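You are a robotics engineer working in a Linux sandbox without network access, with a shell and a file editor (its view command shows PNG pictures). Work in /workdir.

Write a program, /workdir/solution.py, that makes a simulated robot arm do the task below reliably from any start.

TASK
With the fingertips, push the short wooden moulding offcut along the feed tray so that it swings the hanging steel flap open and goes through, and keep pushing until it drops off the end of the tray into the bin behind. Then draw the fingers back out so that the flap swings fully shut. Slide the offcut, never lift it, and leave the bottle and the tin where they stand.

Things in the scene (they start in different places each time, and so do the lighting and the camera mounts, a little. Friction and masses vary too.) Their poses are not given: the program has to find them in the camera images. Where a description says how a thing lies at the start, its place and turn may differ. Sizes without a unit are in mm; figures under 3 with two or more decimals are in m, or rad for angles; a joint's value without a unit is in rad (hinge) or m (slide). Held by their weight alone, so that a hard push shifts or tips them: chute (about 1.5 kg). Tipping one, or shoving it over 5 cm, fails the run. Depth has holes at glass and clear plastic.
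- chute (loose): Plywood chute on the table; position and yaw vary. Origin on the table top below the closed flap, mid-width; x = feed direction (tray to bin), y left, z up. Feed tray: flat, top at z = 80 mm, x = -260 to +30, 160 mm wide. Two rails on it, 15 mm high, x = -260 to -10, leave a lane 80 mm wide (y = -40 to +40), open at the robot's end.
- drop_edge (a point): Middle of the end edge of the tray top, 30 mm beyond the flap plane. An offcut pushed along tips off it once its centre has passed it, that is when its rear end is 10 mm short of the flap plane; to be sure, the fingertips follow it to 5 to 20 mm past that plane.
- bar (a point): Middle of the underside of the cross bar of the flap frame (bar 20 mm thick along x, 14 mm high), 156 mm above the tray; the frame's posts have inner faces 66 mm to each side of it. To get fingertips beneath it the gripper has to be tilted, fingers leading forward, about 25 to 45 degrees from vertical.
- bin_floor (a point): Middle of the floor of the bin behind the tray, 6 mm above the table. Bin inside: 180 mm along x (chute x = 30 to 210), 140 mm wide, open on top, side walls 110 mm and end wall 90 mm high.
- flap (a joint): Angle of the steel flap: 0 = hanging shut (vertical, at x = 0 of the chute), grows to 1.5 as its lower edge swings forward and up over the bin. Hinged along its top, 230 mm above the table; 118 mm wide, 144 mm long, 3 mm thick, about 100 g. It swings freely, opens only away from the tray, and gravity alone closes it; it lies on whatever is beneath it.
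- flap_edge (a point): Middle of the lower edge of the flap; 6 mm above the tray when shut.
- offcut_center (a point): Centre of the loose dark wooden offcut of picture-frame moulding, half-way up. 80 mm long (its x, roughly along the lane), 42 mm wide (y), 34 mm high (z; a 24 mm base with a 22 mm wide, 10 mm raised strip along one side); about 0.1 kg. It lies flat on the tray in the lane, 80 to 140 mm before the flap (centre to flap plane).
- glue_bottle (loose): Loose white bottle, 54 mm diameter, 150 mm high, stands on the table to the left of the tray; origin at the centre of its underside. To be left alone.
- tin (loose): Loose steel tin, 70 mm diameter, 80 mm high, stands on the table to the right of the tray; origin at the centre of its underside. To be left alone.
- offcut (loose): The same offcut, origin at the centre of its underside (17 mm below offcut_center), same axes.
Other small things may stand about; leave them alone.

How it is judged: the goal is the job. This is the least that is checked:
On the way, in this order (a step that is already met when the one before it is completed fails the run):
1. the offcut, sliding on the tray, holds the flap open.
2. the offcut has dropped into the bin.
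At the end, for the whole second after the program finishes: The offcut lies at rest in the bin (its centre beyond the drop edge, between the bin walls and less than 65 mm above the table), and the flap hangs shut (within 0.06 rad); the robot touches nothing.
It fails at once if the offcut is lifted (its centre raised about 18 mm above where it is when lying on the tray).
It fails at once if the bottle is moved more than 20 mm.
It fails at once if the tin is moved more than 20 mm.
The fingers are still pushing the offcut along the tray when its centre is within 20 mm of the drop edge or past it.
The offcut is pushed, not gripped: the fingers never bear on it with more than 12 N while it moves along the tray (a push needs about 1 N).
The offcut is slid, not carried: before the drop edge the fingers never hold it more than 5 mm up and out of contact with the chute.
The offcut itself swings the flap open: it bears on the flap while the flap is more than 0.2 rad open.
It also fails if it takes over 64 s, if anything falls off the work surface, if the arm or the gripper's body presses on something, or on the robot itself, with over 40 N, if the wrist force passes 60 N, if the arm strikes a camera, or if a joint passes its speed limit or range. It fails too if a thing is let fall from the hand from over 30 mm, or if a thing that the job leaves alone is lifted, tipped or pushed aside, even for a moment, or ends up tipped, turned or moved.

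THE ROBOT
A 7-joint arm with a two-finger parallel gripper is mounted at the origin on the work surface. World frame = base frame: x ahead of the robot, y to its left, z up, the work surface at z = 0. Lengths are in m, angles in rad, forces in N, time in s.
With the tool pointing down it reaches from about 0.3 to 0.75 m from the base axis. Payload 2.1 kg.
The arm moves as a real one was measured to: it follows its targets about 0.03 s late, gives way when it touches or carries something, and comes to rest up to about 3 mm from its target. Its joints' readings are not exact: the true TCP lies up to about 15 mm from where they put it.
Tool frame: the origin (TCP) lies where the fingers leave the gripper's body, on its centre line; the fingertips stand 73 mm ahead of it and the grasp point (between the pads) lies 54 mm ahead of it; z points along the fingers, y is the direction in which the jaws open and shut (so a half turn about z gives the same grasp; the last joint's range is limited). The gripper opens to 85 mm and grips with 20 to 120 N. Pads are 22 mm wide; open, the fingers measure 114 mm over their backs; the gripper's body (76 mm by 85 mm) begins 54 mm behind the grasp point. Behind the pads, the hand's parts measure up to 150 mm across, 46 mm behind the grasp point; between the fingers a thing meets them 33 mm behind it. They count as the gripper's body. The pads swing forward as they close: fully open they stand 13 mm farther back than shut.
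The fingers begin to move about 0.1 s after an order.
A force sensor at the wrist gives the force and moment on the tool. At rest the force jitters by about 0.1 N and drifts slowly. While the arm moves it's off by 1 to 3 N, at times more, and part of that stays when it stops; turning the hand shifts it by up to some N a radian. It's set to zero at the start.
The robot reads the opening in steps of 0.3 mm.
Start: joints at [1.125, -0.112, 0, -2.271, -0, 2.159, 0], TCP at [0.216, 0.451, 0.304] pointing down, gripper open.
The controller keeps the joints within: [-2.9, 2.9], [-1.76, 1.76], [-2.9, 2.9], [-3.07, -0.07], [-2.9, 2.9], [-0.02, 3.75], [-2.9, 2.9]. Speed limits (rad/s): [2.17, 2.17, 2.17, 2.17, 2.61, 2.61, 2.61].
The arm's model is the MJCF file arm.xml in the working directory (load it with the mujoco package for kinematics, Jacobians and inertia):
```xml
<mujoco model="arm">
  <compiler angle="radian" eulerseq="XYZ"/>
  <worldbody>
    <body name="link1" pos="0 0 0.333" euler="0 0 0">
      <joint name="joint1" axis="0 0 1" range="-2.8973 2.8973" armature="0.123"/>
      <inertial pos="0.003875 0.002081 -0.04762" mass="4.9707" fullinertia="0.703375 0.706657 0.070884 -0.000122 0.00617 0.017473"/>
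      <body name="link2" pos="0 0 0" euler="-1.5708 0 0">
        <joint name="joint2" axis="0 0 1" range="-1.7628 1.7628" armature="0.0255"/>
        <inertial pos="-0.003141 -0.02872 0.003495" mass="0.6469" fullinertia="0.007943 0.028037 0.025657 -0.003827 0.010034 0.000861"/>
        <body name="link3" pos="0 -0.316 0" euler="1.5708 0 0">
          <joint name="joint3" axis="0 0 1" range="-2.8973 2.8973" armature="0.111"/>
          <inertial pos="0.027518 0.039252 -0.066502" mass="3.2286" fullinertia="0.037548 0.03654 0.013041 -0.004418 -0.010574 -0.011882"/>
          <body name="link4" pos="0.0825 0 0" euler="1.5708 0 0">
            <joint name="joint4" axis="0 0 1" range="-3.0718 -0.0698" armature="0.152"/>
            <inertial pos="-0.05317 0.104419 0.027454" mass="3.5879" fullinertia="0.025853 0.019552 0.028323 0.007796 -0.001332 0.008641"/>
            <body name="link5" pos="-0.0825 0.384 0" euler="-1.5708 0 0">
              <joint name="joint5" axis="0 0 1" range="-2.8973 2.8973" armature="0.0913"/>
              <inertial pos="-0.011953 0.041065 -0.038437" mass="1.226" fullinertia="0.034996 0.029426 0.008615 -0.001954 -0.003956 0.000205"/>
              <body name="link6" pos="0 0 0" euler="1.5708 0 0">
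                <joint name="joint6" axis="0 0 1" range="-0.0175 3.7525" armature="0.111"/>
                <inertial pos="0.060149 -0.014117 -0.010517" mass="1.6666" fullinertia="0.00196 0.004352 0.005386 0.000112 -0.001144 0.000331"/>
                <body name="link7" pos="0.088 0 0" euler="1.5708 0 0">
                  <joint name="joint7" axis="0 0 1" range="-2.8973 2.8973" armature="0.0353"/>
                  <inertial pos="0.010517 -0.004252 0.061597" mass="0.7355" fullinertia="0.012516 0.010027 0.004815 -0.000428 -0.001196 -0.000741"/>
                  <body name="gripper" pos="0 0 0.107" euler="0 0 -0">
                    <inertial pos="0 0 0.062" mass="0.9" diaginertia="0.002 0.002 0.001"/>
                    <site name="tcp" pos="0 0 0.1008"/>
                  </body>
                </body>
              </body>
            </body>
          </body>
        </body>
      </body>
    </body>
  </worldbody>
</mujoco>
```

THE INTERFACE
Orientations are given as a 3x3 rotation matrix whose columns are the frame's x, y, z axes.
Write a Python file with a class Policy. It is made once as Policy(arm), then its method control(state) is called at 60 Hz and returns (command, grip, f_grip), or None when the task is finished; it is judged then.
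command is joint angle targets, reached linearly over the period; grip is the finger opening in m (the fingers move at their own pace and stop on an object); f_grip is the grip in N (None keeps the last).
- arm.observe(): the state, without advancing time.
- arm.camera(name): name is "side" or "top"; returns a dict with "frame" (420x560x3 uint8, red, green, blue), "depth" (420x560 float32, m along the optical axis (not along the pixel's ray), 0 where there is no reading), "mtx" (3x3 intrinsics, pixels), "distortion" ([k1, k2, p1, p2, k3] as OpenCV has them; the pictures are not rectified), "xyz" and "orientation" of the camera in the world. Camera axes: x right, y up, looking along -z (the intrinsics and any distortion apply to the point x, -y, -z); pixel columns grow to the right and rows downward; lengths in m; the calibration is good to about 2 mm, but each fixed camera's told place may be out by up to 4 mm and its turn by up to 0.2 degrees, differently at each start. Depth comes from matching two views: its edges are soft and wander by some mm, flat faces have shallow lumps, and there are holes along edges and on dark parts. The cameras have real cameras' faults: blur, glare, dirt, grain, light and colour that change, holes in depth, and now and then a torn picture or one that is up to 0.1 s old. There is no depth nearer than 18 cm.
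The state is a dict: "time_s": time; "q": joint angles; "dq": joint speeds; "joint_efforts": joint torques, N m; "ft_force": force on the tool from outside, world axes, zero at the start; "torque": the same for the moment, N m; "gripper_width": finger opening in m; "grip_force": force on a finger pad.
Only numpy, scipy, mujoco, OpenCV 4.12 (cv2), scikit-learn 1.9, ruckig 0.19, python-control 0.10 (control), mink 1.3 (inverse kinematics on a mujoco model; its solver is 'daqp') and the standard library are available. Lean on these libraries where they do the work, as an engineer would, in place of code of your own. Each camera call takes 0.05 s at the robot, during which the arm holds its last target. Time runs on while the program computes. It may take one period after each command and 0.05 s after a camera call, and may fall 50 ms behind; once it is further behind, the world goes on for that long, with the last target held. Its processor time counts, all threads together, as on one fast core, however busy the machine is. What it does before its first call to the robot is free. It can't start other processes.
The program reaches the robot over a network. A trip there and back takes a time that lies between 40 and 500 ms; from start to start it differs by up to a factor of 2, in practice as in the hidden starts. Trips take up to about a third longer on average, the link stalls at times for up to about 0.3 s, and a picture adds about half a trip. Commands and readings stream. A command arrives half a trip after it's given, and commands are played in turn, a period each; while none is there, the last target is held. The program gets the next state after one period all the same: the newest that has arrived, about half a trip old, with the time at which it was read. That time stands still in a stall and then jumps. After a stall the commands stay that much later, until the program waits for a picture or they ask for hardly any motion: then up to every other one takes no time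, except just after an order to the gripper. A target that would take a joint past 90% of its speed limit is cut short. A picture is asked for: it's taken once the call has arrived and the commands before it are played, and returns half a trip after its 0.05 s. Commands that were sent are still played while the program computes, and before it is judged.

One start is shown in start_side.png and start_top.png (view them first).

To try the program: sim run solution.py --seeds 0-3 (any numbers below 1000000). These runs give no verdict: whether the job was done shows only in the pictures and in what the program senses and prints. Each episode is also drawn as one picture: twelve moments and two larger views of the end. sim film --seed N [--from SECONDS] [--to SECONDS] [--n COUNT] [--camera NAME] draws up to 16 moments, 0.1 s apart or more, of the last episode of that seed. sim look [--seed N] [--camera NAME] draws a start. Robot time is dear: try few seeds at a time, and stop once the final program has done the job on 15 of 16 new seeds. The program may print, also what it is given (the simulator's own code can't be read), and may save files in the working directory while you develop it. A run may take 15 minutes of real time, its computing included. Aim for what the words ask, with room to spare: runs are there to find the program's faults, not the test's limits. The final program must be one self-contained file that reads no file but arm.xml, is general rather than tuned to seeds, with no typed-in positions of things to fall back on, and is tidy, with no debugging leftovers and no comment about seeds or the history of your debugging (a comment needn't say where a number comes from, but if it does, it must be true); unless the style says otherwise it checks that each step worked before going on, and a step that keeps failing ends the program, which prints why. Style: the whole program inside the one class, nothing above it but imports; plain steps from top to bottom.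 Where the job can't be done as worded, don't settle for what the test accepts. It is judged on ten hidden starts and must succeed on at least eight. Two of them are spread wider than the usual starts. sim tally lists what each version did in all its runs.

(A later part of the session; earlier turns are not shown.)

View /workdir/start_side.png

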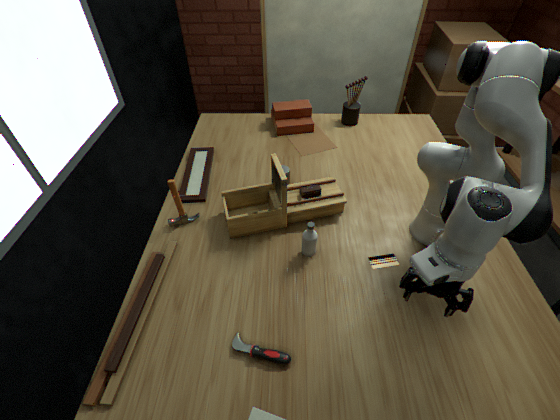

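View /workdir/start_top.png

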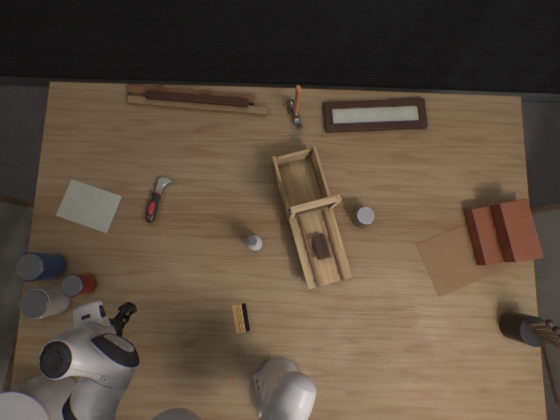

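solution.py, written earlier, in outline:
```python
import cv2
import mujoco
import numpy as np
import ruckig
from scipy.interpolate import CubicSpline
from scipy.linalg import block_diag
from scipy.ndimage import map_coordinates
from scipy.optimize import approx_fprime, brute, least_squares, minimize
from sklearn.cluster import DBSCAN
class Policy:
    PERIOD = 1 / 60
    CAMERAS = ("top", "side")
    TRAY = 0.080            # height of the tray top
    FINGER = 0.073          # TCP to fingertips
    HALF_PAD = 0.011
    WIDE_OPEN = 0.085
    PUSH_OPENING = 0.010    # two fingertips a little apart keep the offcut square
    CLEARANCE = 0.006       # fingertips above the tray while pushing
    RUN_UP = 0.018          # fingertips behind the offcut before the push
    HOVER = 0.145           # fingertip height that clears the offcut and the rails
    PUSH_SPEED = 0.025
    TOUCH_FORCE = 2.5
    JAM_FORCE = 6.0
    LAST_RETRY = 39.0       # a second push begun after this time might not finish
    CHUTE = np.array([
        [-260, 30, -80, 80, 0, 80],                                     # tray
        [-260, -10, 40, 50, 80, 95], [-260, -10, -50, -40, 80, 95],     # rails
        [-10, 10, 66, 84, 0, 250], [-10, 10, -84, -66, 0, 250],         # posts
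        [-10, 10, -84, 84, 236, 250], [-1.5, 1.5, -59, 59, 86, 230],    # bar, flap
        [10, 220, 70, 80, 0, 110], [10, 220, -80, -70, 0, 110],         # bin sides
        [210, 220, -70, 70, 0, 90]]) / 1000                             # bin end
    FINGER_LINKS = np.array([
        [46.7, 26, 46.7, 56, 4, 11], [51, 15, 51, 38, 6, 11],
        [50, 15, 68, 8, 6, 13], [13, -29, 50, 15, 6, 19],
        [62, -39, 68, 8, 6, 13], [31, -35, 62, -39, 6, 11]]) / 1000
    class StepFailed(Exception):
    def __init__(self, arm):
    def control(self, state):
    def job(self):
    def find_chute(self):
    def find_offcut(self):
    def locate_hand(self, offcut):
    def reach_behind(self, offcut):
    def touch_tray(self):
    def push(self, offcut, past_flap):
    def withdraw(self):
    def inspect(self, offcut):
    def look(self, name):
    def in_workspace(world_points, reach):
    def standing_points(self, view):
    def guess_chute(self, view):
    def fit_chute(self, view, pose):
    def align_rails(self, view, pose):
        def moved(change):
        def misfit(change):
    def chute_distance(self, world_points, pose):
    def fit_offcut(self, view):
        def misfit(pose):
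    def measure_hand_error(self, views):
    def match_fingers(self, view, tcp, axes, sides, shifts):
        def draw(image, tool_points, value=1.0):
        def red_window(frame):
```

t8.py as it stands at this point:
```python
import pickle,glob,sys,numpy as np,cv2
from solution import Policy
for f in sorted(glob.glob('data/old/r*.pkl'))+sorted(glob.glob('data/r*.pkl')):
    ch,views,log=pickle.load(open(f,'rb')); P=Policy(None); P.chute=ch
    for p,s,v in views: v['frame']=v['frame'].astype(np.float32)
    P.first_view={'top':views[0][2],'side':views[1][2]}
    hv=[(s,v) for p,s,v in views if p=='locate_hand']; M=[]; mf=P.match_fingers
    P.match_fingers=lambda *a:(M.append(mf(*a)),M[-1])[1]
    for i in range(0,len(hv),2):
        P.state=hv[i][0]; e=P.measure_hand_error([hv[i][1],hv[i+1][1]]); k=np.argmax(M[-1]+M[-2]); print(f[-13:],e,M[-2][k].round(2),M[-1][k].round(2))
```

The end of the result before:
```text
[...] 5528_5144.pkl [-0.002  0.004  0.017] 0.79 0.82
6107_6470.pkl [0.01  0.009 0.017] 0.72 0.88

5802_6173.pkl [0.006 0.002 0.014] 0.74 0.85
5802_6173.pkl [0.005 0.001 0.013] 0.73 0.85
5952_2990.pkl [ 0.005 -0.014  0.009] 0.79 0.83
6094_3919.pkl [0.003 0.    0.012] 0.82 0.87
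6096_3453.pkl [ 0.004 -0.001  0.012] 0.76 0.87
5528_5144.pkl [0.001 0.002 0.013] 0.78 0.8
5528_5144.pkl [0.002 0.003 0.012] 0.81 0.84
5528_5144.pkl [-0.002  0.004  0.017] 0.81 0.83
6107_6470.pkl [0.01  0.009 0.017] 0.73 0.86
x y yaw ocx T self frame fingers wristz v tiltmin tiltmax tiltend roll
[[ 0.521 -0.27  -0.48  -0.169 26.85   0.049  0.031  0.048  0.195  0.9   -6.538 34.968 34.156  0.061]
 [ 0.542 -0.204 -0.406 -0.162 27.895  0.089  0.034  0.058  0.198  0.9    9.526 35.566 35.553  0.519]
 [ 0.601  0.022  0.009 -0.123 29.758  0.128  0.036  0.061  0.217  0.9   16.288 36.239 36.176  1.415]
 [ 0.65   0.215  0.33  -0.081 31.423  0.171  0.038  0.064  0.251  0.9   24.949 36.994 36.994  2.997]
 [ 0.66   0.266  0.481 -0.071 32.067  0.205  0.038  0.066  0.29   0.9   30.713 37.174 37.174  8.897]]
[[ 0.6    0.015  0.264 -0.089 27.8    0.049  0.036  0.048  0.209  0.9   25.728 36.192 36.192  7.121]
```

```bash
cd /workdir; sed -n 60,205p solution.py; awk 'length>112' solution.py; python -m pyflakes solution.py
```

```bash
cd /workdir; md5sum solution.py; sim run solution.py --seeds 100-103
```

```text
        self.opening = self.WIDE_OPEN
        self.first_view = {}            # per camera: the scene before the arm moves
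        self.chute = {}                 # per camera: the chute's world x, y and yaw
        self.hand_error = np.zeros(3)   # true fingertips minus what the joints say
        self.steps = self.job()

    def control(self, state):
        self.state = state
        if self.target is None:
            self.target = np.array(state["q"])
        try:
            self.target = next(self.steps)
        except StopIteration:
            return None
        except self.StepFailed as reason:
            print(f"Stopped: {reason}.")
            return None
        return self.target, self.opening, 20.0

    # ------------------------------------------------------------------ the job

    def job(self):
        self.find_chute()
        offcut = self.find_offcut()
        yield from self.locate_hand(offcut)
        yield from self.reach_behind(offcut)
        yield from self.touch_tray()
        yield from self.push(offcut, past_flap=0.011)
        yield from self.withdraw()
        fault, offcut = self.inspect(offcut)

        if fault and self.arm.observe()["time_s"] < self.LAST_RETRY:
            print(f"Pushing again, because {fault}.")
            yield from self.reach_behind(offcut)
            yield from self.push(offcut, past_flap=0.018)
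            yield from self.withdraw()
            fault, offcut = self.inspect(offcut)

        if fault:
            raise self.StepFailed(fault)
        print("Done: the offcut is in the bin and the flap is shut.")

    def find_chute(self):
        """Fit the chute in each camera separately, so that mounting errors cancel."""
        for _ in range(3):
            self.first_view = {name: self.look(name) for name in self.CAMERAS}
            pose = self.guess_chute(self.first_view["top"])
            for name in self.CAMERAS:
                if pose is not None:
                    self.chute[name] = pose = self.fit_chute(self.first_view[name], pose)
            if pose is not None:
                return
        raise self.StepFailed("the cameras do not show the chute")

    def find_offcut(self):
        """Return the x, y and yaw of the offcut on the tray."""
        for attempt in range(3):
            offcut = self.fit_offcut(self.look("top") if attempt else self.first_view["top"])
            if offcut is not None:
                return offcut
        raise self.StepFailed("the top camera does not show the offcut on the tray")

    def locate_hand(self, offcut):
        """Show the open fingers to both cameras to learn where they really are.

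        They are held beside the tray, against a light background, and turned a
        quarter turn so that the wrist does not hide them.
        """
        posture = self.plan_posture(offcut)
        for attempt, (x, y, z) in enumerate([(-0.12, -0.10, 0.22), (-0.16, -0.07, 0.27),
                                             (-0.13, 0.08, 0.29)]):
            path = self.plan([[x - 0.02, y, 0.38], [x, y, z]], posture, tie=10)
            path[:, 6] = np.minimum(path[:, 6] + np.pi / 2, 2.7)
            if attempt == 0:
                yield from self.move_joints(path[0])
            yield from self.move_joints(path[1])
            yield from self.settle()
            error = self.measure_hand_error([self.look(name) for name in self.CAMERAS])
            if error is not None:
                self.hand_error = error
                return
        raise self.StepFailed("the cameras do not agree on where the fingers are")

    def reach_behind(self, offcut):
        """Bring the nearly shut fingers down mid-lane behind the offcut."""
        self.opening = self.PUSH_OPENING
        x = self.push_line(offcut, 0.0)[0, 0]
        height = max(self.toe(self.target)[2], self.HOVER)
        path = self.plan(np.linspace([x, 0, self.TRAY + 0.022], [x, 0, height], 5),
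                         self.plan_posture(offcut), tie=30)[::-1]
        yield from self.move_joints(path[0])
        yield from self.settle()
        if not (yield from self.follow(path, 0.08, self.JAM_FORCE)):
            yield from self.move_toe([x, 0, self.HOVER], 0.08)
            raise self.StepFailed("the fingers met something on the way into the lane")
        yield from self.settle()

    def touch_tray(self):
        """Feel for the tray top, which fixes the fingertips' height better than the cameras do."""
        x, y, _ = self.toe(self.target)
        if (yield from self.move_toe([x, y, self.TRAY - 0.012], 0.005, self.TOUCH_FORCE)):
            yield from self.move_toe([x, y, self.HOVER], 0.08)
            raise self.StepFailed("the tray is not at the height where the cameras put it")
        self.hand_error[2] += self.TRAY - self.toe(self.state["q"])[2]
        yield from self.move_toe([x, y, self.TRAY + self.CLEARANCE], 0.03)

    def push(self, offcut, past_flap):
        """Push until the fingertips are past the flap plane; stop if anything jams."""
        line = self.push_line(offcut, past_flap)
        yield from self.move_toe(line[0], 0.03)
        yield from self.settle()
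        path = self.plan(line, self.target, tie=1000)
        if (yield from self.follow(path, self.PUSH_SPEED, self.JAM_FORCE)):
            yield from self.wait(0.4)
        else:
            print("The push met too much resistance and was cut short.")

    def withdraw(self):
        """Back out slowly, which lets the flap down gently, then rise out of the lane."""
        x, y, z = self.toe(self.target)
        yield from self.move_toe([x - 0.03, y, z + 0.003], 0.025)
        yield from self.move_toe([min(x - 0.04, -0.17), y, self.HOVER], 0.12)
        yield from self.settle()

    def inspect(self, offcut):
        """Return what is still wrong (None if nothing) and the offcut pose to push from again."""
        top = self.look("top")
        left_behind = self.fit_offcut(top)
        if left_behind is not None:
            return "the offcut is still on the tray", left_behind
        if self.flap_is_open(top):
            return "the flap is not shut", offcut
        if not (self.bin_has_darkened(top) or self.bin_has_darkened(self.look("side"))):
            return "the offcut does not show in the bin", offcut
        return None, offcut

    # ------------------------------------------------------------------- seeing

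    def look(self, name):
        """The median of three pictures, with a world point for each depth reading."""
        shots = [self.arm.camera(name) for _ in range(3)]
        view = dict(shots[0], name=name)
        view["frame"] = np.median([s["frame"] for s in shots], axis=0).astype(np.float32)
        depths = np.sort([s["depth"] for s in shots], axis=0)
        depth = np.where(depths[1] > 0, depths[1], depths[2])
```

```text
3500ca9ca2b53b15149a063ebbbc48eb  solution.py
seed 100: ran (36.07 s, 1.03 s of it while the program computed)
  peaks (forces smoothed over 0.04 s; joint_speed as a share of its limit): {'wrist_N': 11.67, 'joint_speed': 0.36}
  printed:
    Done: the offcut is in the bin and the flap is shut.
seed 101: ran (36.44 s, 1.12 s of it while the program computed)
  peaks (forces smoothed over 0.04 s; joint_speed as a share of its limit): {'wrist_N': 8.13, 'joint_speed': 0.54}
  printed:
    Done: the offcut is in the bin and the flap is shut.
seed 102: ran (34.99 s, 1.14 s of it while the program computed)
  peaks (forces smoothed over 0.04 s; joint_speed as a share of its limit): {'wrist_N': 7.32, 'joint_speed': 0.46}
  printed:
    Done: the offcut is in the bin and the flap is shut.
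seed 103: ran (33.05 s, 0.89 s of it while the program computed)
  peaks (forces smoothed over 0.04 s; joint_speed as a share of its limit): {'wrist_N': 6.06, 'joint_speed': 0.39}
  printed:
    Done: the offcut is in the bin and the flap is shut.
seed 100 drawn, picture: /workdir/pics/film_23_100.png
seed 101 drawn, picture: /workdir/pics/film_23_101.png
seed 102 drawn, picture: /workdir/pics/film_23_102.png
seed 103 drawn, picture: /workdir/pics/film_23_103.png
4 run
```

```bash
cd /workdir; cat > ends.py <<'E'
import cv2,numpy as np,glob,sys
rows=[]
for s in sys.argv[1:]:
    im=cv2.imread(sorted(glob.glob(f'pics/film_*_{s}.png'))[-1])
    a=cv2.resize(im[75:185,95:225],(520,440),interpolation=2); b=cv2.resize(im[825:1045,790:1050],(520,440),interpolation=2); c=cv2.resize(im[790:1010,170:430],(520,440),interpolation=2)
    r=np.hstack([a,b,c]); cv2.putText(r,s,(5,25),0,.8,(0,255,0),2); rows.append(r)
cv2.imwrite('e.png',np.vstack(rows))
E
python ends.py 100 101 102 103; sim film --seed 100 --from 25 --to 34 --n 16
```

View /workdir/e.png

```text
picture: /workdir/pics/part_1_100.png
```

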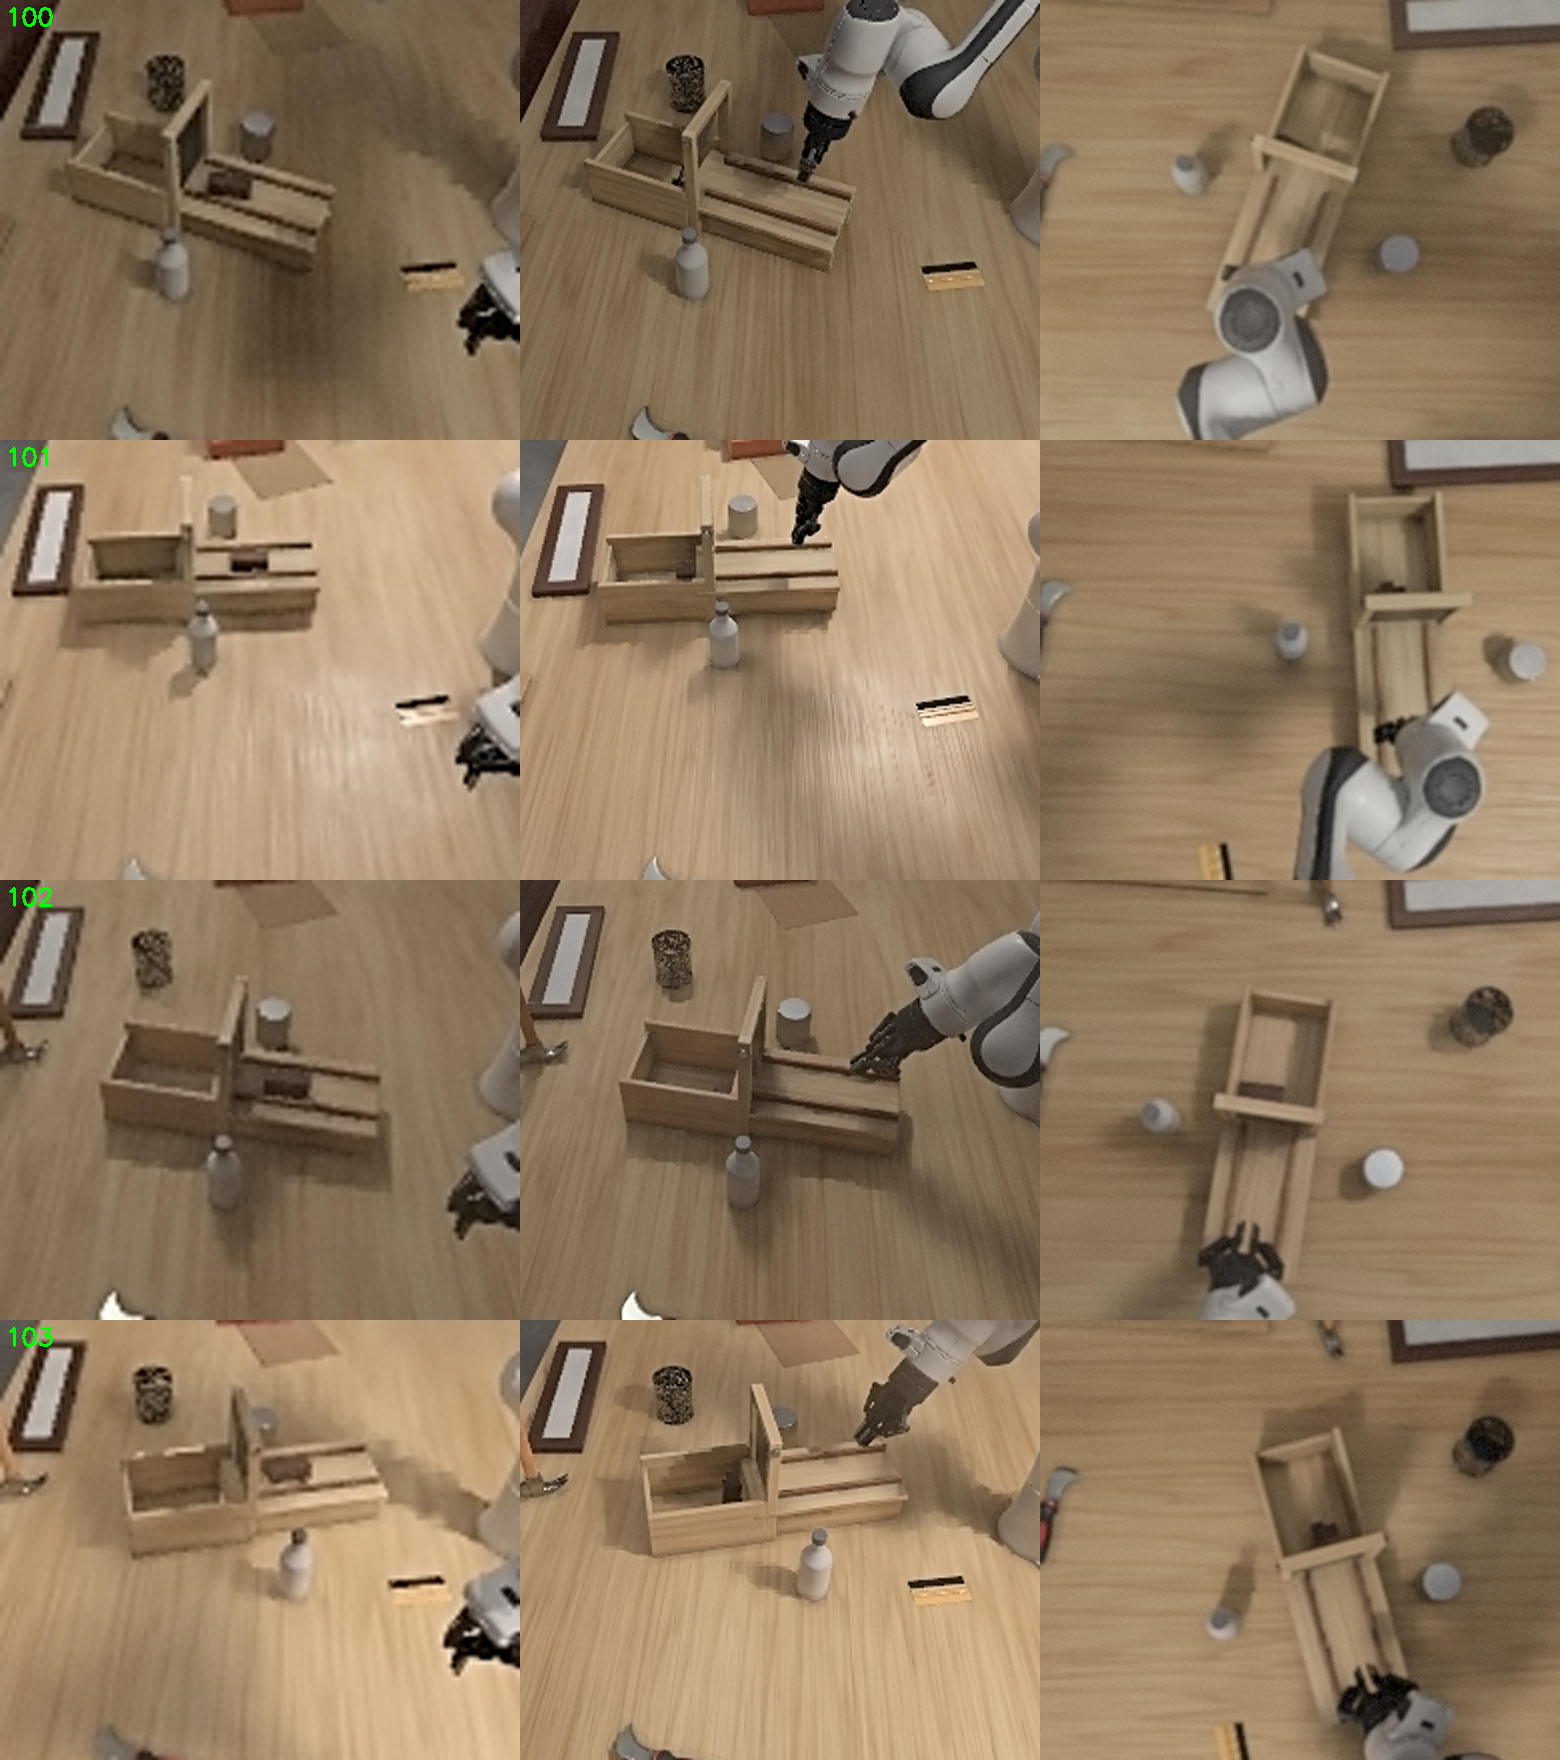

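```bash
cd /workdir; sim film --seed 102 --from 23 --to 30.5 --n 16; python - <<'E'
import cv2,numpy as np,glob
def tiles(f,y,x):
    im=cv2.imread(f); t=[cv2.resize(im[r*225+y:r*225+y+50,c*300+x:c*300+x+66],None,fx=6,fy=6,interpolation=2) for r in range(4) for c in range(4)]
    return t
t=tiles('pics/part_1_100.png',90,108)[::2]+tiles(glob.glob('pics/part_*_102.png')[0],97,118)[::2]
im=cv2.imread('pics/film_23_100.png')
e=np.hstack([cv2.resize(im[855:955,815:947],None,fx=6,fy=6,interpolation=2),cv2.resize(im[805:905,240:372],None,fx=6,fy=6,interpolation=2)])
o=np.vstack([e]+[np.hstack(t[i:i+4]) for i in range(0,16,4)])
cv2.imwrite('z.png',np.clip(o*1.4,0,255).astype(np.uint8))
E
```

View /workdir/z.png

```text
picture: /workdir/pics/part_2_102.png
```

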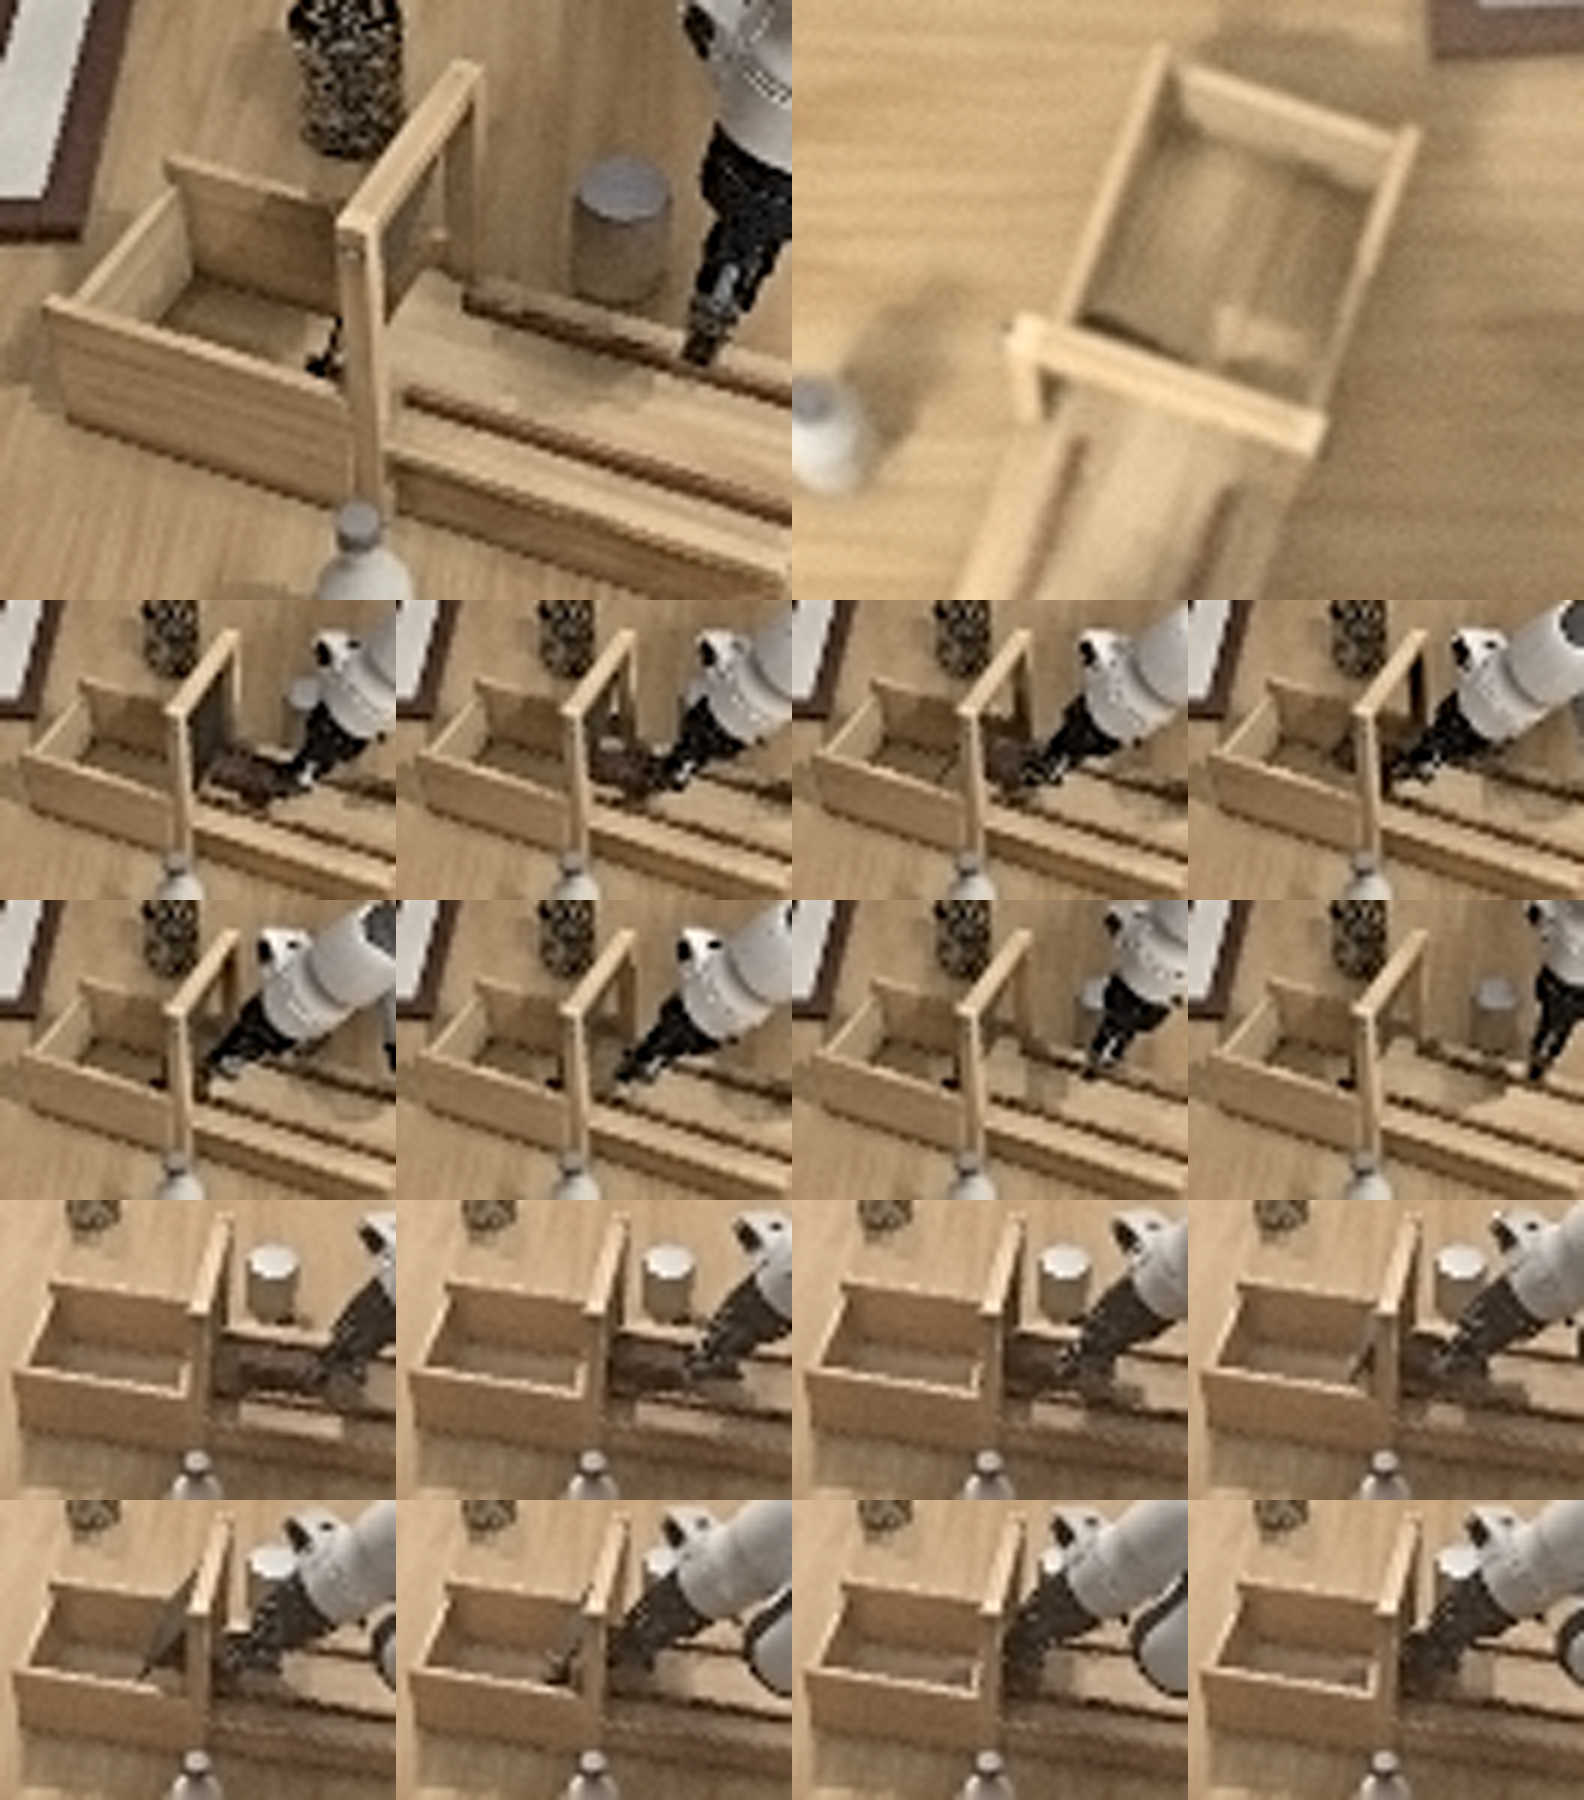

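```bash
cd /workdir; cat > drop.py <<'E'
import mujoco, numpy as np, sys
from multiprocessing import Pool
def build(rg,tilt=36,op=.010):
    mu=rg.uniform(.25,.75); ms=rg.uniform(.07,.13); mf=rg.uniform(.08,.13); t=np.radians(tilt); sr=rg.choice([.005,.01,.02]); ov=rg.choice([0,.01])
    def box(x0,x1,y0,y1,z0,z1,e=''): return f'<geom type="box" pos="{(x0+x1)/2e3} {(y0+y1)/2e3} {(z0+z1)/2e3}" size="{(x1-x0)/2e3} {(y1-y0)/2e3} {(z1-z0)/2e3}" {e}/>'
    o=op*500
    x=f'''<mujoco><compiler angle="radian"/><option timestep=".002" cone="elliptic" impratio="10" integrator="implicitfast"/><default><geom friction="{mu}" solref="{sr} 1"/></default><worldbody>
    {box(-260,30,-80,80,68,80)}{box(-260,30-ov*1000,-80,80,0,68)}{box(0,220,-80,80,-20,6)}{box(10,220,70,80,0,110)}{box(10,220,-80,-70,0,110)}{box(210,220,-70,70,0,90)}{box(-260,-10,40,48,80,95)}{box(-260,-10,-48,-40,80,95)}
    <body pos="0 0 .23"><joint axis="0 -1 0" range="0 1.5" damping="{rg.uniform(.0003,.004)}"/>{box(-1.5,1.5,-59,59,-144,0,f'mass="{mf}"')}</body>
    <body pos="0 0 0"><freejoint/>{box(-40,40,-21,21,0,24,f'mass="{ms*.82}"')}{box(-40,40,-1,21,24,34,f'mass="{ms*.18}"')}</body>
    <body gravcomp="1"><joint name="x" type="slide" axis="1 0 0"/><joint name="y" type="slide" axis="0 1 0"/><joint name="z" type="slide" axis="0 0 1"/><inertial pos="0 0 0" mass="3" diaginertia="1 1 1"/>
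    <body pos="0 0 {.022*np.sin(t)}" euler="{rg.normal()*.03} {-t} {rg.normal()*.02}">{box(-22,0,o,o+8,0,40,'mass=".001" friction=".8"')}{box(-22,0,-o-8,-o,0,40,'mass=".001" friction=".8"')}</body></body>
    </worldbody><actuator><position joint="x" kp="4000" kv="160"/><position joint="y" kp="4000" kv="160"/><position joint="z" kp="4000" kv="160"/></actuator></mujoco>'''
    m=mujoco.MjModel.from_xml_string(x); return m,mujoco.MjData(m)
def go(m,d,goal,vf,a=1.0):
    p=d.ctrl.copy(); goal=np.array(goal); L=np.linalg.norm(goal-p); s=v=0
    while s<L-1e-5:
        v=min(v+a*.002,vf(d.ctrl[0]),np.sqrt(2*a*(L-s))); s=min(L,s+v*.002); d.ctrl[:]=p+(goal-p)*s/L; mujoco.mj_step(m,d)
def run(a):
    i,v,end,clr=a; rg=np.random.default_rng(i); m,d=build(rg); y=rg.uniform(-.01,.01); yaw=rg.uniform(-.2,.2); x=rg.uniform(-.12,-.08)
    d.qpos[1:8]=[x,y,.08,np.cos(yaw/2),0,0,np.sin(yaw/2)]; py=np.clip(y-.02*yaw,-.012,.012)+rg.normal()*.005; pz=.08+clr+np.clip(rg.normal()*.002,-.003,.005)+.001
    d.qpos[8:]=d.ctrl[:]=[x-.05,py,pz]
    go(m,d,[end,py,pz],lambda x:.025 if x<-.06 else v); mujoco.mj_step(m,d,250); go(m,d,[-.03,py,pz],lambda x:.04); mujoco.mj_step(m,d,700)
    R=d.xmat[2].reshape(3,3); c=d.xpos[2]+R[:,2]*.017; out=[d.qpos[0],c[0],c[2],abs(R[2,0]),abs(R[2,1])]
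    if d.qpos[0]>.06:
        go(m,d,[-.03,0,.086],lambda x:.05);go(m,d,[.05,0,.086],lambda x:.04); mujoco.mj_step(m,d,300); go(m,d,[-.03,0,.086],lambda x:.04); mujoco.mj_step(m,d,500)
    return out+[d.qpos[0]]
if __name__=='__main__':
  np.set_printoptions(suppress=True,precision=3)
  with Pool(4) as p:
    for v,end,clr in eval(sys.argv[1]):
        R=np.array(p.map(run,[(i,v,end,clr) for i in range(400)])); bad=R[:,0]>.06
        print(v,end,clr,'stuck',bad.sum(),'after recovery',(R[:,5]>.06).sum(),'on end',(R[:,3]>.7).sum(),'cx',np.percentile(R[:,1],[1,50,99]),'czmax',R[:,2].max().round(3)); print(R[bad][:4])
E
time python drop.py "[(v,.015,.006) for v in (.025,.06,.1,.14,.18,.25)]"
```

```bash
cd /workdir; mv data/r*.pkl data/old; sed -i "s/'withdraw','inspect')/'withdraw')/" hook.txt; cat solution.py hook.txt > dev.py; sim run dev.py --seeds 100; python - <<'E'
import pickle,glob,numpy as np,cv2
from solution import Policy
ch,views,log=pickle.load(open(glob.glob('data/r*.pkl')[0],'rb')); P=Policy(None); P.chute=ch
print([(p,v['name']) for p,s,v in views]); r=[];q=[]
for v in (views[0][2],views[4][2],views[1][2],views[-1][2]):
    u,w=P.project(v,[[.02,0,.1]])[0].astype(int)-40
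    r.append(cv2.resize(v['frame'][w:w+80,u:u+80,::-1],(480,480),interpolation=2))
    L=P.to_local(v['points'],ch[v['name']]); L=L[(abs(L[:,1])<.05)&(L[:,0]>-.05)&(L[:,0]<.24)&(L[:,2]<.27)&(L[:,2]>-.02)]
    im=np.zeros((480,480,3),np.uint8)
    for g in np.arange(0,.24,.05): im[int((.275-g)*1600)]=70; im[:,int((g+.05)*1600)]=70
    im[((.275-L[:,2])*1600).astype(int),((L[:,0]+.05)*1600).astype(int)]=255; q.append(im)
cv2.imwrite('s.png',np.vstack([np.hstack(r),np.hstack(q)]))
pl=[l for l in log if l[0]=='push']
for l in pl[::20]: print('%.1f'%l[1]['time_s'],(l[4]*1000).round(1),(P.turn(ch['top'][2]).T@(l[1]['ft_force']-pl[60][1]['ft_force'])).round(1))
E
```

View /workdir/s.png

```text
0.025 0.015 0.006 stuck 2 after recovery 2 on end 400 cx [0.045 0.048 0.06 ] czmax 0.049
[[0.24  0.044 0.048 0.991 0.001 0.24 ]
 [0.312 0.047 0.049 0.973 0.103 0.257]]
0.06 0.015 0.006 stuck 6 after recovery 1 on end 398 cx [0.045 0.048 0.061] czmax 0.05
[[ 0.333  0.055  0.05   0.974  0.228  0.   ]
 [ 0.32   0.053  0.049  0.979  0.203  0.   ]
 [ 0.155  0.057  0.047  0.999  0.046  0.   ]
 [ 0.245  0.045  0.048  0.993  0.047 -0.   ]]
0.1 0.015 0.006 stuck 1 after recovery 0 on end 394 cx [0.044 0.049 0.109] czmax 0.05
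[[0.359 0.056 0.05  0.957 0.291 0.   ]]
0.14 0.015 0.006 stuck 4 after recovery 1 on end 387 cx [0.044 0.051 0.115] czmax 0.05
[[0.348 0.05  0.05  0.966 0.259 0.   ]
 [0.297 0.051 0.049 0.985 0.172 0.   ]
 [0.325 0.048 0.049 0.972 0.106 0.   ]
 [0.362 0.055 0.05  0.956 0.295 0.351]]
0.18 0.015 0.006 stuck 5 after recovery 1 on end 381 cx [0.045 0.055 0.127] czmax 0.051
[[ 0.357  0.055  0.05   0.96   0.28   0.366]
 [ 0.374  0.057  0.051  0.956  0.293 -0.   ]
 [ 0.332  0.051  0.05   0.974  0.226  0.   ]
 [ 0.339  0.058  0.05   0.968  0.249  0.   ]]
0.25 0.015 0.006 stuck 3 after recovery 1 on end 387 cx [0.044 0.057 0.123] czmax 0.051
[[0.291 0.051 0.049 0.987 0.162 0.   ]
 [0.366 0.054 0.051 0.952 0.305 0.367]
 [0.32  0.053 0.049 0.978 0.207 0.   ]]

real	1m5.758s
user	4m11.999s
sys	0m0.409s
```

```text
seed 100: ran (36.07 s, 1.03 s of it while the program computed)
  peaks (forces smoothed over 0.04 s; joint_speed as a share of its limit): {'wrist_N': 11.67, 'joint_speed': 0.36}
  printed:
     match 0.79 0.83
    locate_hand t=7.7 err [ 5. -2. 11.] toe [-125.8 -112.8  233.7] [ 0.647  0.004 -0.318] [-0.082  0.002  0.223]
    touch_tray t=21.3 err [ 5. -2.  8.] toe [-143.6    0.5   83.4]
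    push t=29.3 err [ 5. -2.  8.] toe [ 9.7 -2.3 86.4]
    Done: the offcut is in the bin and the flap is shut.
    log 6467_5042
seed 100 drawn, picture: /workdir/pics/film_24_100.png
1 run
[('', 'top'), ('', 'side'), ('locate_hand', 'top'), ('locate_hand', 'side'), ('withdraw', 'top')]
21.3 [-143.6    0.5   83.4] [-0.2 -0.3 -0.1]
21.6 [-143.5    0.2   86.1] [-0.1  0.1  0. ]
21.9 [-143.    -2.5   85.8] [-0.1 -0.2  0.1]
22.2 [-143.1   -2.2   85.8] [0. 0. 0.]
22.6 [-143.1   -2.2   85.8] [-0.  -0.1  0.1]
22.9 [-141.9   -2.    86.4] [-0.5  0.   0.3]
23.2 [-133.9   -2.1   86.1] [-0. -0.  0.]
23.6 [-126.3   -2.3   86.3] [-0.3 -0.2  0.4]
23.9 [-117.8   -2.5   86. ] [-0.5  0.1 -0.3]
24.3 [-108.6   -2.5   85.9] [-0.4 -0.2 -0. ]
24.6 [-100.2   -2.5   85.9] [-0.8  0.1 -0.5]
24.9 [-93.   -2.5  85.8] [-0.2  0.2 -0.6]
25.3 [-83.9  -2.4  85.7] [-0.4 -0.2 -0.5]
25.6 [-75.6  -2.1  85.7] [-0.3  0.5 -0.2]
25.9 [-67.3  -2.3  85.8] [-0.4 -0.  -0.4]
26.3 [-59.3  -2.7  85.9] [-0.7 -0.2 -0.6]
26.6 [-51.6  -2.7  85.9] [-0.1 -0.2 -0.8]
26.9 [-43.1  -2.7  85.9] [-0.4 -0.1 -0.6]
27.3 [-34.8  -2.7  85.9] [-0.8 -0.4 -0.6]
27.6 [-26.4  -2.7  85.9] [-0.8  0.1 -0.1]
27.9 [-18.   -2.6  86.1] [-0.8 -0.2  0. ]
28.2 [-10.2  -2.4  86.3] [-1.  -0.1 -0.2]
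28.6 [-1.7 -2.3 86.7] [-1.  -0.2  0.6]
28.9 [ 7.5 -2.4 86.5] [ 0.1 -0.4  0.1]
29.3 [ 9.7 -2.3 86.4] [-0.1 -0.  -0.2]
```

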